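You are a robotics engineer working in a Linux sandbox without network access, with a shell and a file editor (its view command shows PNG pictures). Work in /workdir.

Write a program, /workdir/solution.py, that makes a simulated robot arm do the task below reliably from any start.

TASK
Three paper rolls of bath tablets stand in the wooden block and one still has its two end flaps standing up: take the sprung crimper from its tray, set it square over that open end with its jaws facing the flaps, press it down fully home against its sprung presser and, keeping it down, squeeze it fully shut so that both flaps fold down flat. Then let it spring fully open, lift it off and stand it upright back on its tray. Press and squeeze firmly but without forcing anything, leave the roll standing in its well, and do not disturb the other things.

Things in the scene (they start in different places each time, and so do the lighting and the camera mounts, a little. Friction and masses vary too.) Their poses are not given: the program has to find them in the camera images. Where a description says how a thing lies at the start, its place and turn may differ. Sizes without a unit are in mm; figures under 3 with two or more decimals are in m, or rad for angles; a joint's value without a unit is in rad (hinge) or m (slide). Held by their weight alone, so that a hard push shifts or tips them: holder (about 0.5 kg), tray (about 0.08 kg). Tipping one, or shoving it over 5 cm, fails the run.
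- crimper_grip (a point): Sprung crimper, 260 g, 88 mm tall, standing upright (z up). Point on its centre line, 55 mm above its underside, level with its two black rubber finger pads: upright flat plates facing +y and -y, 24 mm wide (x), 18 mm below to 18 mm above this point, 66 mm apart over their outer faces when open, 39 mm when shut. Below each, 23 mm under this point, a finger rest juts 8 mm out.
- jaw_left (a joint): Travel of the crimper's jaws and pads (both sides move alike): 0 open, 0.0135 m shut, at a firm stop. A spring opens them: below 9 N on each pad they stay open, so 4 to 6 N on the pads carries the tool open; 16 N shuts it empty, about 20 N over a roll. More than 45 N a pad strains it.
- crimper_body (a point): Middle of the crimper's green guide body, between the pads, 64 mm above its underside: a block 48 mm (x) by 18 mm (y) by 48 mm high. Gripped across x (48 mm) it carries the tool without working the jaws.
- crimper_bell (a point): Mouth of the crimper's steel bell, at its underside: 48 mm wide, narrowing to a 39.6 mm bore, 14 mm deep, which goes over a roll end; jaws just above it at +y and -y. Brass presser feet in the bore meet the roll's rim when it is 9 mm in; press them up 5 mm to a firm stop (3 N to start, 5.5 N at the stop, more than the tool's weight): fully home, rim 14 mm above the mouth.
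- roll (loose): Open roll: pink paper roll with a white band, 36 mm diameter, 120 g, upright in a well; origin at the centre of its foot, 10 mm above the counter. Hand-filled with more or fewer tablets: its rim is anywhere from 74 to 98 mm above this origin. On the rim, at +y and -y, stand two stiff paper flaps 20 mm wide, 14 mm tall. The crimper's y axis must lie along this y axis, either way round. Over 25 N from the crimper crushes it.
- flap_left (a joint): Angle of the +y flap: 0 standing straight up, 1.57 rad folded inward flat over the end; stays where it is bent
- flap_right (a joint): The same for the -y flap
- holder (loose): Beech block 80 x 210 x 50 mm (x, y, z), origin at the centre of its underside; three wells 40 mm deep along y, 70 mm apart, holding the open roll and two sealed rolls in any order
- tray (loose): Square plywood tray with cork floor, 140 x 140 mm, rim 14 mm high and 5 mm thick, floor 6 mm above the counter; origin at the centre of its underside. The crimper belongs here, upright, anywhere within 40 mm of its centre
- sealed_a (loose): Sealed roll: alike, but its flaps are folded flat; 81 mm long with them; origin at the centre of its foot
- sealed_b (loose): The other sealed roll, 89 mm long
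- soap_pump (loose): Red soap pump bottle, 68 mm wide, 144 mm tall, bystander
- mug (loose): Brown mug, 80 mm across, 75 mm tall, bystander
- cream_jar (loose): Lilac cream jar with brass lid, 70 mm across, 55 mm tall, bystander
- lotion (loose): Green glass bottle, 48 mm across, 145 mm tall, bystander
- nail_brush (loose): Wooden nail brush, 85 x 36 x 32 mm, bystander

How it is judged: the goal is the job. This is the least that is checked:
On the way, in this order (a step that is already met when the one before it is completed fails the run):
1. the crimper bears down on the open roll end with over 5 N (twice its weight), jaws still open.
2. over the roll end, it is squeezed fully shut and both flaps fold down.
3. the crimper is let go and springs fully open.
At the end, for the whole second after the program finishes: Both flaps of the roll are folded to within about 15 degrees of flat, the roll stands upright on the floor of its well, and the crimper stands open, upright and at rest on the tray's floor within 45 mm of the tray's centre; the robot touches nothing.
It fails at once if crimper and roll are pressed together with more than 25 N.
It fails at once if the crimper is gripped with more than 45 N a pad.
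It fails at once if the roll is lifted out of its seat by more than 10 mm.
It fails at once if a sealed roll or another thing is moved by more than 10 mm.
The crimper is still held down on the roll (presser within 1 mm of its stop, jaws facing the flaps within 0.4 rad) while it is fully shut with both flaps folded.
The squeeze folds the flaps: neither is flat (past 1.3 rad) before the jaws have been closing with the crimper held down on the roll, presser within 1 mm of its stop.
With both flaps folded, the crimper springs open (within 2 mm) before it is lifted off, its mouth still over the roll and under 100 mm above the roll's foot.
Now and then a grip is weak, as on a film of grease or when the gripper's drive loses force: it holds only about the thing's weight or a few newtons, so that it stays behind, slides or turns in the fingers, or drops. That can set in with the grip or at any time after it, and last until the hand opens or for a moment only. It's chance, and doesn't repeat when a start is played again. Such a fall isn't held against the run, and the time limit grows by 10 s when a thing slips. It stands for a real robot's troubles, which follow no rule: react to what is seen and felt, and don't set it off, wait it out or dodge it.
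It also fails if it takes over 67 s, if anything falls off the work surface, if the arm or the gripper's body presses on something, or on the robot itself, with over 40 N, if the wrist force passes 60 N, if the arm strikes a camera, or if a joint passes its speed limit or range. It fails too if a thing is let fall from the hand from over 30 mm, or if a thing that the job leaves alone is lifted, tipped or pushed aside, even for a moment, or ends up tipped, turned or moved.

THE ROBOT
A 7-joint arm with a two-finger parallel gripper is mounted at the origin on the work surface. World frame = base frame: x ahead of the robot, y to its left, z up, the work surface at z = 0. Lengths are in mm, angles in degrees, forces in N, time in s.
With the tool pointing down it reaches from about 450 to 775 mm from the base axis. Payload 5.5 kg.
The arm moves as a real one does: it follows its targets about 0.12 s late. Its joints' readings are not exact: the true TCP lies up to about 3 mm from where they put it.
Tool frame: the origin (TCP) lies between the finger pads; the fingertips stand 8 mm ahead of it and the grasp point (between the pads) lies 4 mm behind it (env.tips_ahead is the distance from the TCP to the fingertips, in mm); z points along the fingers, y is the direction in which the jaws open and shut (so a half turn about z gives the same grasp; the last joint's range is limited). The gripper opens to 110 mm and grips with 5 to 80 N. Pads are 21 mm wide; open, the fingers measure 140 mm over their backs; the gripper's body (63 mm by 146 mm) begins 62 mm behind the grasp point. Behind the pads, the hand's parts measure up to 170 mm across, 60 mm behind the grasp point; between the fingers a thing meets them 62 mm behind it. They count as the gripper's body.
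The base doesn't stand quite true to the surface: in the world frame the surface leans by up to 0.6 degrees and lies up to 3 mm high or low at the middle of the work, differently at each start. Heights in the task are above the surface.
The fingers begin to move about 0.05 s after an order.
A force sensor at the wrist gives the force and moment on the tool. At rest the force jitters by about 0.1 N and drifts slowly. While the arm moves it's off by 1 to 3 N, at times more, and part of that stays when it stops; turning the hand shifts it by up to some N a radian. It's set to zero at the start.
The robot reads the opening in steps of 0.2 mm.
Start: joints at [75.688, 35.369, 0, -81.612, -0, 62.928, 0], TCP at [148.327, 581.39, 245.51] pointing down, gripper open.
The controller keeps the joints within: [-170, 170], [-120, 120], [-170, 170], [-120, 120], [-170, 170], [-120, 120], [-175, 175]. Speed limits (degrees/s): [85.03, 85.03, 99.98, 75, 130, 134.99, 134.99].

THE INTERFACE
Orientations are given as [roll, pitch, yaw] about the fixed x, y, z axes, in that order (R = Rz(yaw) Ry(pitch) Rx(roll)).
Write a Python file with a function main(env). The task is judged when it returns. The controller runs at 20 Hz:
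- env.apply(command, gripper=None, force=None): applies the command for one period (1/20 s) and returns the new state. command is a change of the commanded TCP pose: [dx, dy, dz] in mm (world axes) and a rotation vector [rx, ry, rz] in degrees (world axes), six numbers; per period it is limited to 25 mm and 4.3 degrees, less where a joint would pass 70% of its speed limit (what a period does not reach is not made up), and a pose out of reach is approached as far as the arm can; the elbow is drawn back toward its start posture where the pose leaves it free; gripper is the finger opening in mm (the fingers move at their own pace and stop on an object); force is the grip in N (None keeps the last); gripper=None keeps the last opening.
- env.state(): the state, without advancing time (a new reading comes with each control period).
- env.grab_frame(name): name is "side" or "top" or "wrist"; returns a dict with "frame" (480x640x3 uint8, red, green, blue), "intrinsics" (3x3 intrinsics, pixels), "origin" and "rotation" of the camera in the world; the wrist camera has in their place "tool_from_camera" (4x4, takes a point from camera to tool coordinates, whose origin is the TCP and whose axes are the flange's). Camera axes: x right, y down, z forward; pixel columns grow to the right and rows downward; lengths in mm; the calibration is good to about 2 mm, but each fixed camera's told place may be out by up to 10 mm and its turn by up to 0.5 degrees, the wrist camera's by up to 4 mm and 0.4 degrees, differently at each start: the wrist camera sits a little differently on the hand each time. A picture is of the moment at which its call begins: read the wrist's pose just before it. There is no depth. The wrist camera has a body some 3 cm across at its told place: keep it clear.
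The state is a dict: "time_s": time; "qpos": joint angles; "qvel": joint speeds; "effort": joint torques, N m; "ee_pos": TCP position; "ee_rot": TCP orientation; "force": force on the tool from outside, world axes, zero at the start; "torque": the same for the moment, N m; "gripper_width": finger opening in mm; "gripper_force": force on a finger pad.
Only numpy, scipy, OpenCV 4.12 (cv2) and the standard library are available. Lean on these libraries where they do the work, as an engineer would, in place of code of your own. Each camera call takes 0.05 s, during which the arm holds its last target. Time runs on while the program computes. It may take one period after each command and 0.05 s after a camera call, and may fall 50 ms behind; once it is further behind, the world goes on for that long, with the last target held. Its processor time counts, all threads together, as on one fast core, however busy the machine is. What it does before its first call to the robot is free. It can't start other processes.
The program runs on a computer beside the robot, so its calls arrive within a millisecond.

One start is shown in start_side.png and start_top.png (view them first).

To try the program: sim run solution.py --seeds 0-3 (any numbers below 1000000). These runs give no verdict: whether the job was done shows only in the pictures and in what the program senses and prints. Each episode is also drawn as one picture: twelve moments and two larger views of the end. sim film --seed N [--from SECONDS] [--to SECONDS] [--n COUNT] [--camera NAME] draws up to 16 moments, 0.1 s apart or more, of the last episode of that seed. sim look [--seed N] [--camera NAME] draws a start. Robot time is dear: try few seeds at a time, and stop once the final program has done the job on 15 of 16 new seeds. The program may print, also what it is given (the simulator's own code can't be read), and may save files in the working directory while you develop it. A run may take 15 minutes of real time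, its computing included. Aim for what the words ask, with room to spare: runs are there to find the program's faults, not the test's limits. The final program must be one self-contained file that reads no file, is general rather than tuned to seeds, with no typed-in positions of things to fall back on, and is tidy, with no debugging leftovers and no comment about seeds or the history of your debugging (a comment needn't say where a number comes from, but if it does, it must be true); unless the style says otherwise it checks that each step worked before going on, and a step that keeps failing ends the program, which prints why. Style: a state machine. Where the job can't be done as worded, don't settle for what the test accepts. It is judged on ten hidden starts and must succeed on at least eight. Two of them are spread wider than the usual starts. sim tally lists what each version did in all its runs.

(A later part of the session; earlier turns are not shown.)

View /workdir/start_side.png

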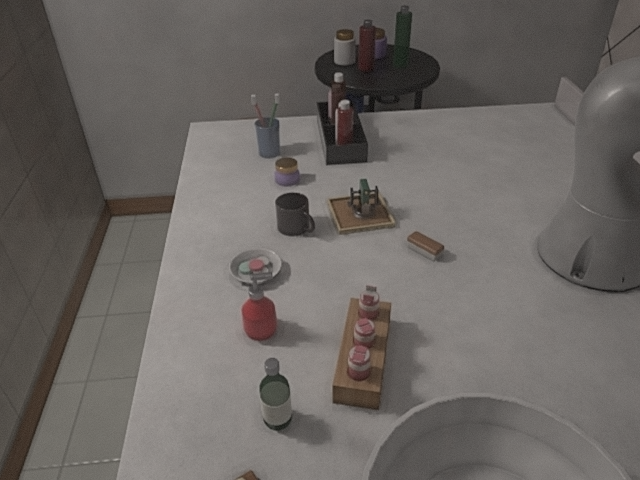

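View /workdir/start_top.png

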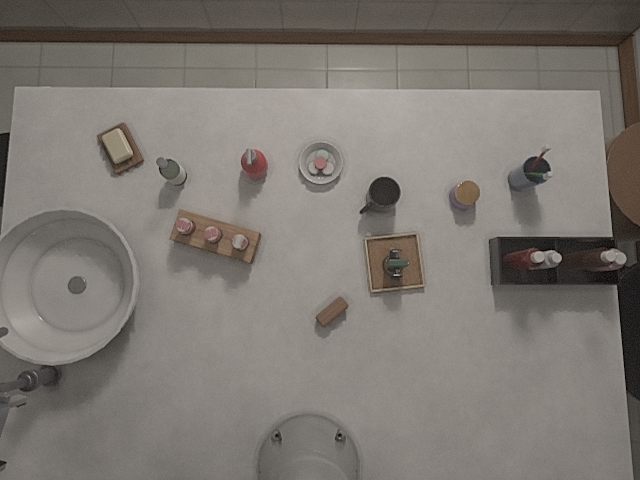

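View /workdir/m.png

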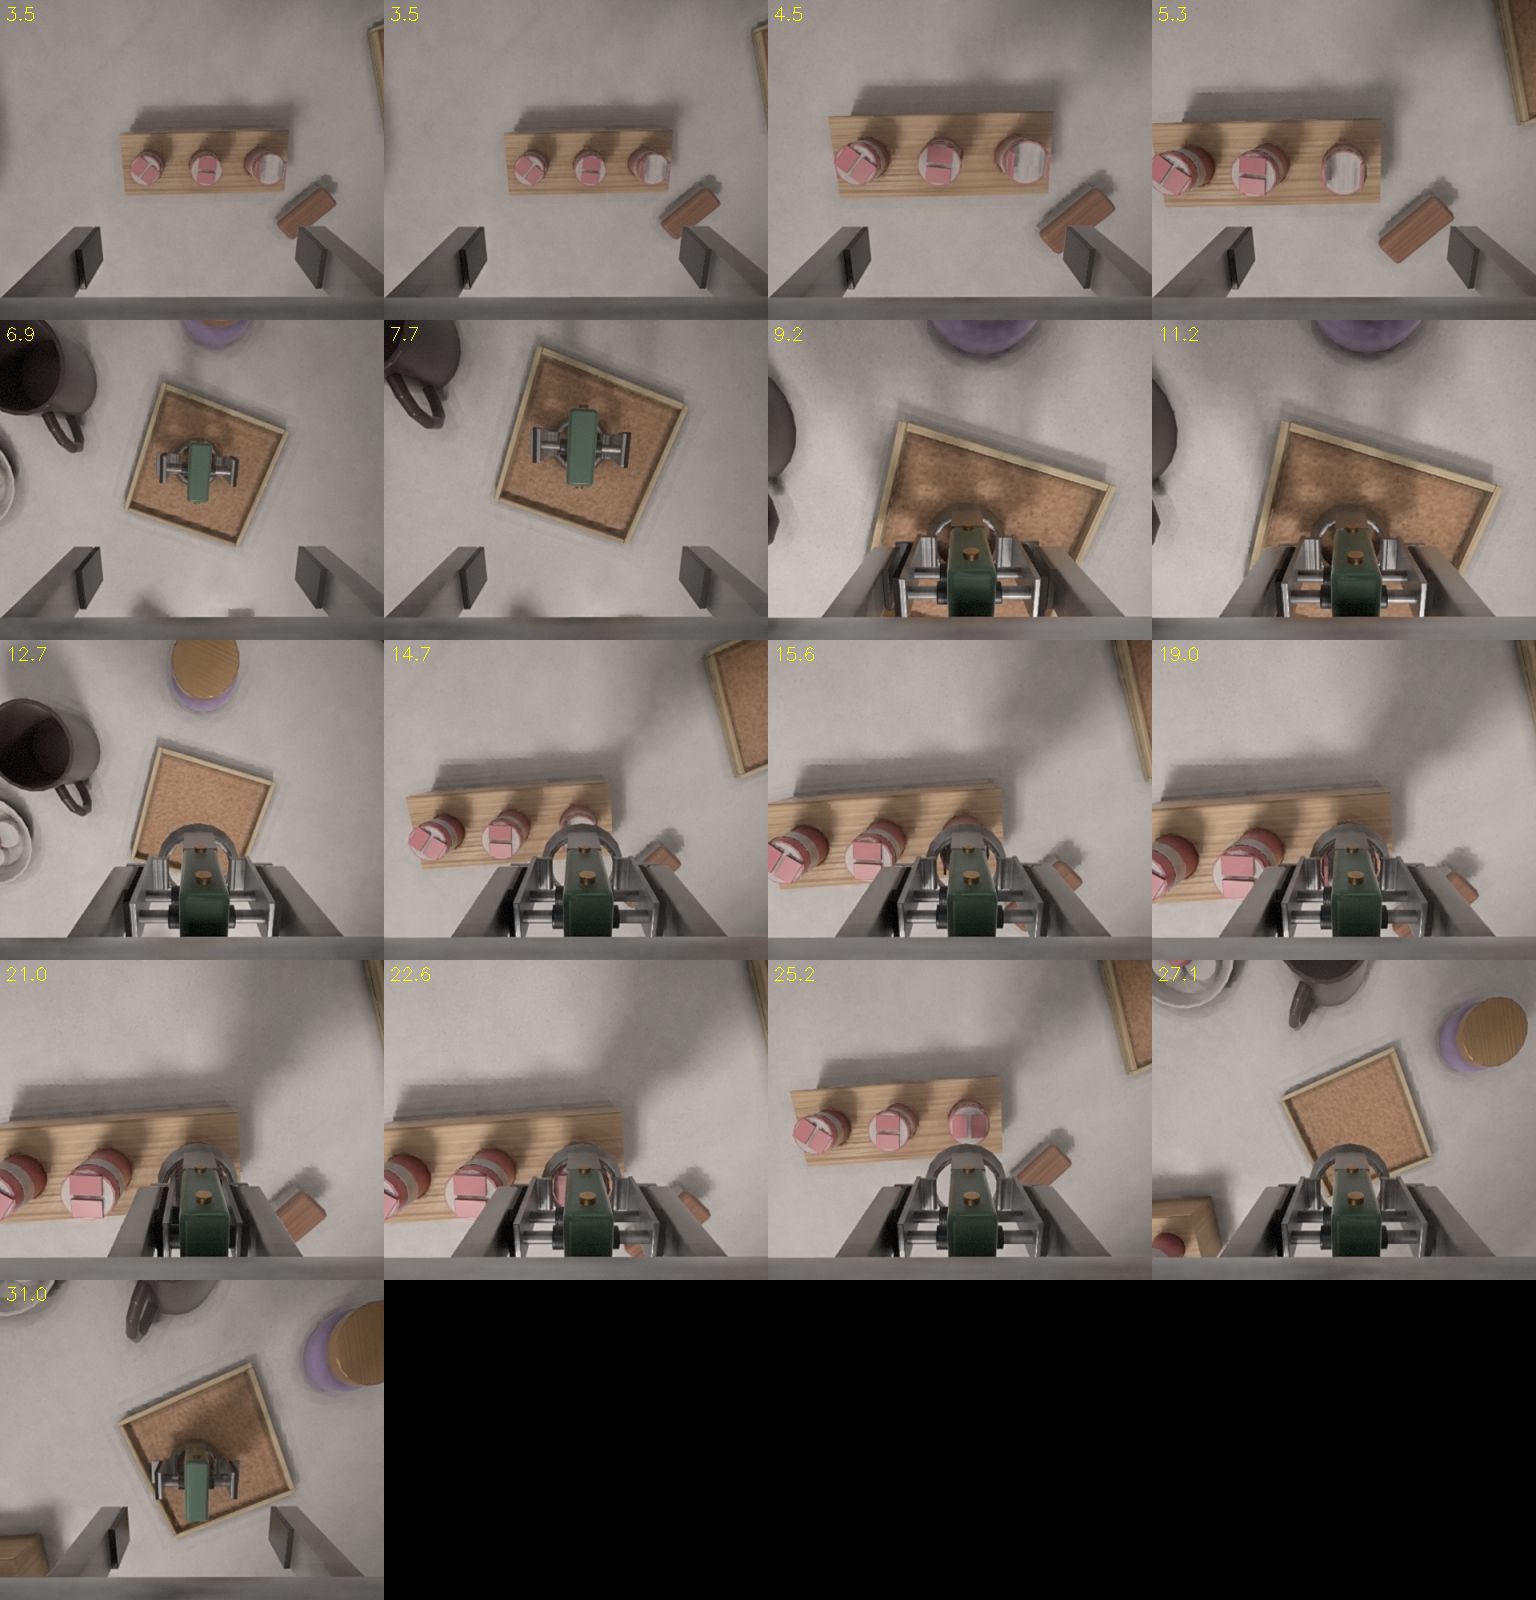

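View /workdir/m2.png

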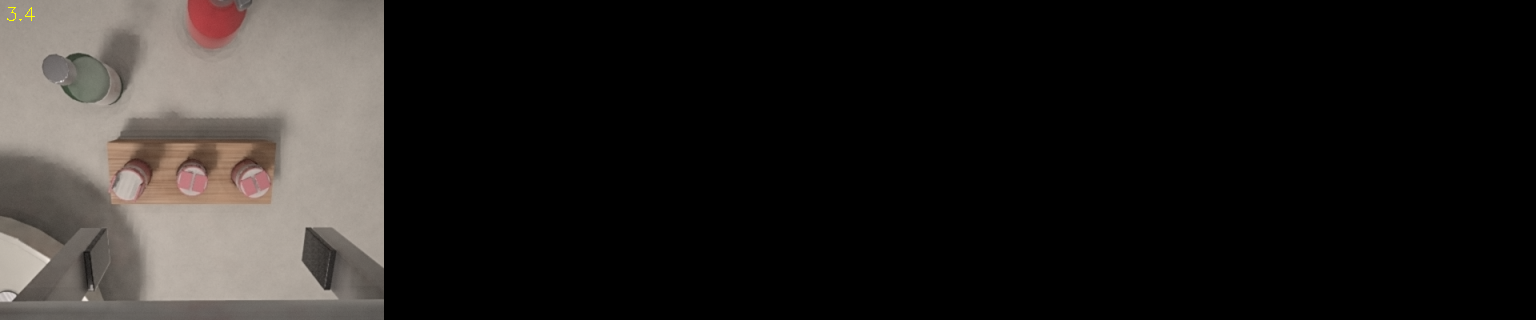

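```bash
cd /workdir; cat > t3.py <<'E'
exec(open('t1.py').read().split('for fn in')[0])
S,F=pickle.load(open('d/r_17622003.pkl','rb'));F=F[1:]
cv2.imwrite('m.png',np.vstack([np.hstack([cv2.resize(F[k]['frame'][215:385,250:420,::-1],None,fx=2.4,fy=2.4,interpolation=cv2.INTER_CUBIC) for k in r]) for r in ((7,8,9,10),(11,13,14,15))]))
e=np.array([-2.21,-2.36,.46]);V=[wv(f,e) for f in F]
angles = [a + side for side in (0, 180) for a in range(-42, 43, 6)]
for name,ch in (('chroma',lambda v:v.chroma),('G',lambda v:-np.log(v.image[...,1].astype(np.float32)+10))):
  for r in (16.0,16.3,16.6,16.9):
    arcs = np.array([[[*r * heading(a), 0], [*heading(a + 90), 0], [*heading(a), 0]] for a in angles])
    print(name,r,*fit_pose([444.5,28,95,-3],[(v,ch(v),arcs) for v in V[1:4]],(3,2,2),[3]),*fit_pose([444.5,28,95,-3],[(v,ch(v),arcs) for v in V[3:4]],(3,2,2),[3]))
    for fn,p,ee in zip(sorted(glob.glob('d/p1*')),([445,27.6,96.3,-3],[573,300,110.5,-45],[540.7,127,92,-6]),([-2.2,-2.4,.4],[-2.7,1.6,.9],[-3.7,.85,-.6])):
        W=[wv(f,np.array(ee)) for f in pickle.load(open(fn,'rb'))['W'][:6]]
        print('    ',*fit_pose(p,[(v,ch(v),arcs) for v in W],(3,2,2),[3]),*fit_pose(p,[(v,ch(v),arcs) for v in W[3:4]],(3,2,2),[3]))
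E
python3 t3.py
```

View /workdir/m.png

```text
chroma 16.0 [444.93  27.68  94.76  -3.  ] 0.8777777777777778 [445.22  27.95  95.54  -3.  ] 1.0
     [445.08  28.21  97.13  -3.  ] 0.8888888888888888 [445.06  28.05  96.98  -3.  ] 1.0
     [573.   299.79 111.43 -45.  ] 0.9333333333333333 [572.88 299.5  111.76 -45.  ] 1.0
     [540.72 127.47  92.53  -6.  ] 0.8166666666666667 [540.77 126.55  91.42  -6.  ] 1.0
chroma 16.3 [444.45  27.37  92.4   -3.  ] 0.8 [444.39  27.94  91.77  -3.  ] 1.0
     [444.85  27.33  95.2   -3.  ] 0.7166666666666667 [444.94  26.29  93.11  -3.  ] 1.0
     [572.98 300.12 110.28 -45.  ] 0.8333333333333334 [573.4  300.56 108.32 -45.  ] 1.0
     [540.36 126.83  91.18  -6.  ] 0.6555555555555556 [540.45 125.02  87.54  -6.  ] 1.0
chroma 16.6 [443.89  26.88  89.55  -3.  ] 0.6666666666666666 [443.55  27.92  87.96  -3.  ] 1.0
     [444.62  26.52  93.34  -3.  ] 0.5777777777777777 [444.83  24.61  89.33  -3.  ] 1.0
     [572.95 300.52 109.07 -45.  ] 0.5333333333333333 [573.93 301.62 104.81 -45.  ] 1.0
     [540.01 126.29  89.83  -6.  ] 0.5333333333333333 [540.13 123.46  83.6   -6.  ] 1.0
chroma 16.9 [443.32  26.5   86.79  -3.  ] 0.5555555555555556 [442.66  27.86  83.93  -3.  ] 1.0
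     [444.33  25.73  91.59  -3.  ] 0.45 [444.7   22.77  85.35  -3.  ] 1.0
     [572.91 300.88 107.91 -45.  ] 0.40555555555555556 [574.47 302.71 101.3  -45.  ] 1.0
     [539.66 125.72  88.45  -6.  ] 0.3888888888888889 [539.82 121.91  79.72  -6.  ] 1.0
G 16.0 [446.77  28.5  103.36  -3.  ] 0.6666666666666666 [448.24  27.53 108.94  -3.  ] 0.9333333333333333
     [445.4   29.19 100.52  -3.  ] 0.8388888888888889 [445.17  30.32 102.69  -3.  ] 0.9666666666666667
     [573.17 298.62 115.3  -45.  ] 0.39444444444444443 [571.75 297.33 118.27 -45.  ] 0.8
     [541.35 128.14  95.34  -6.  ] 0.6777777777777778 [541.32 129.66 100.19  -6.  ] 0.9666666666666667
G 16.3 [446.33  28.22 101.23  -3.  ] 0.7222222222222222 [447.43  27.46 105.25  -3.  ] 0.9333333333333333
     [445.22  28.63  99.03  -3.  ] 0.8722222222222222 [445.05  28.67  99.03  -3.  ] 0.9666666666666667
     [573.13 298.9  114.01 -45.  ] 0.5111111111111111 [572.25 298.31 115.07 -45.  ] 0.8
     [541.04 127.67  94.26  -6.  ] 0.7611111111111111 [541.01 128.21  96.6   -6.  ] 1.0
G 16.6 [445.83  27.89  98.97  -3.  ] 0.7888888888888889 [446.63  27.4  101.66  -3.  ] 0.8666666666666667
     [445.04  27.96  97.4   -3.  ] 0.8944444444444445 [444.93  27.    95.35  -3.  ] 0.9666666666666667
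     [573.19 299.1  112.94 -45.  ] 0.6111111111111112 [572.77 299.36 111.65 -45.  ] 0.8
     [540.8  127.14  93.11  -6.  ] 0.7888888888888889 [540.73 126.7   92.7   -6.  ] 0.9333333333333333
G 16.9 [445.36  27.44  96.58  -3.  ] 0.8444444444444444 [445.81  27.33  97.9   -3.  ] 0.9
     [444.93  27.31  95.8   -3.  ] 0.8277777777777777 [444.81  25.21  91.51  -3.  ] 0.9666666666666667
     [573.23 299.18 112.25 -45.  ] 0.7666666666666667 [573.28 300.4  108.18 -45.  ] 0.8
     [540.52 126.37  91.57  -6.  ] 0.7888888888888889 [540.4  125.22  89.05  -6.  ] 1.0
```

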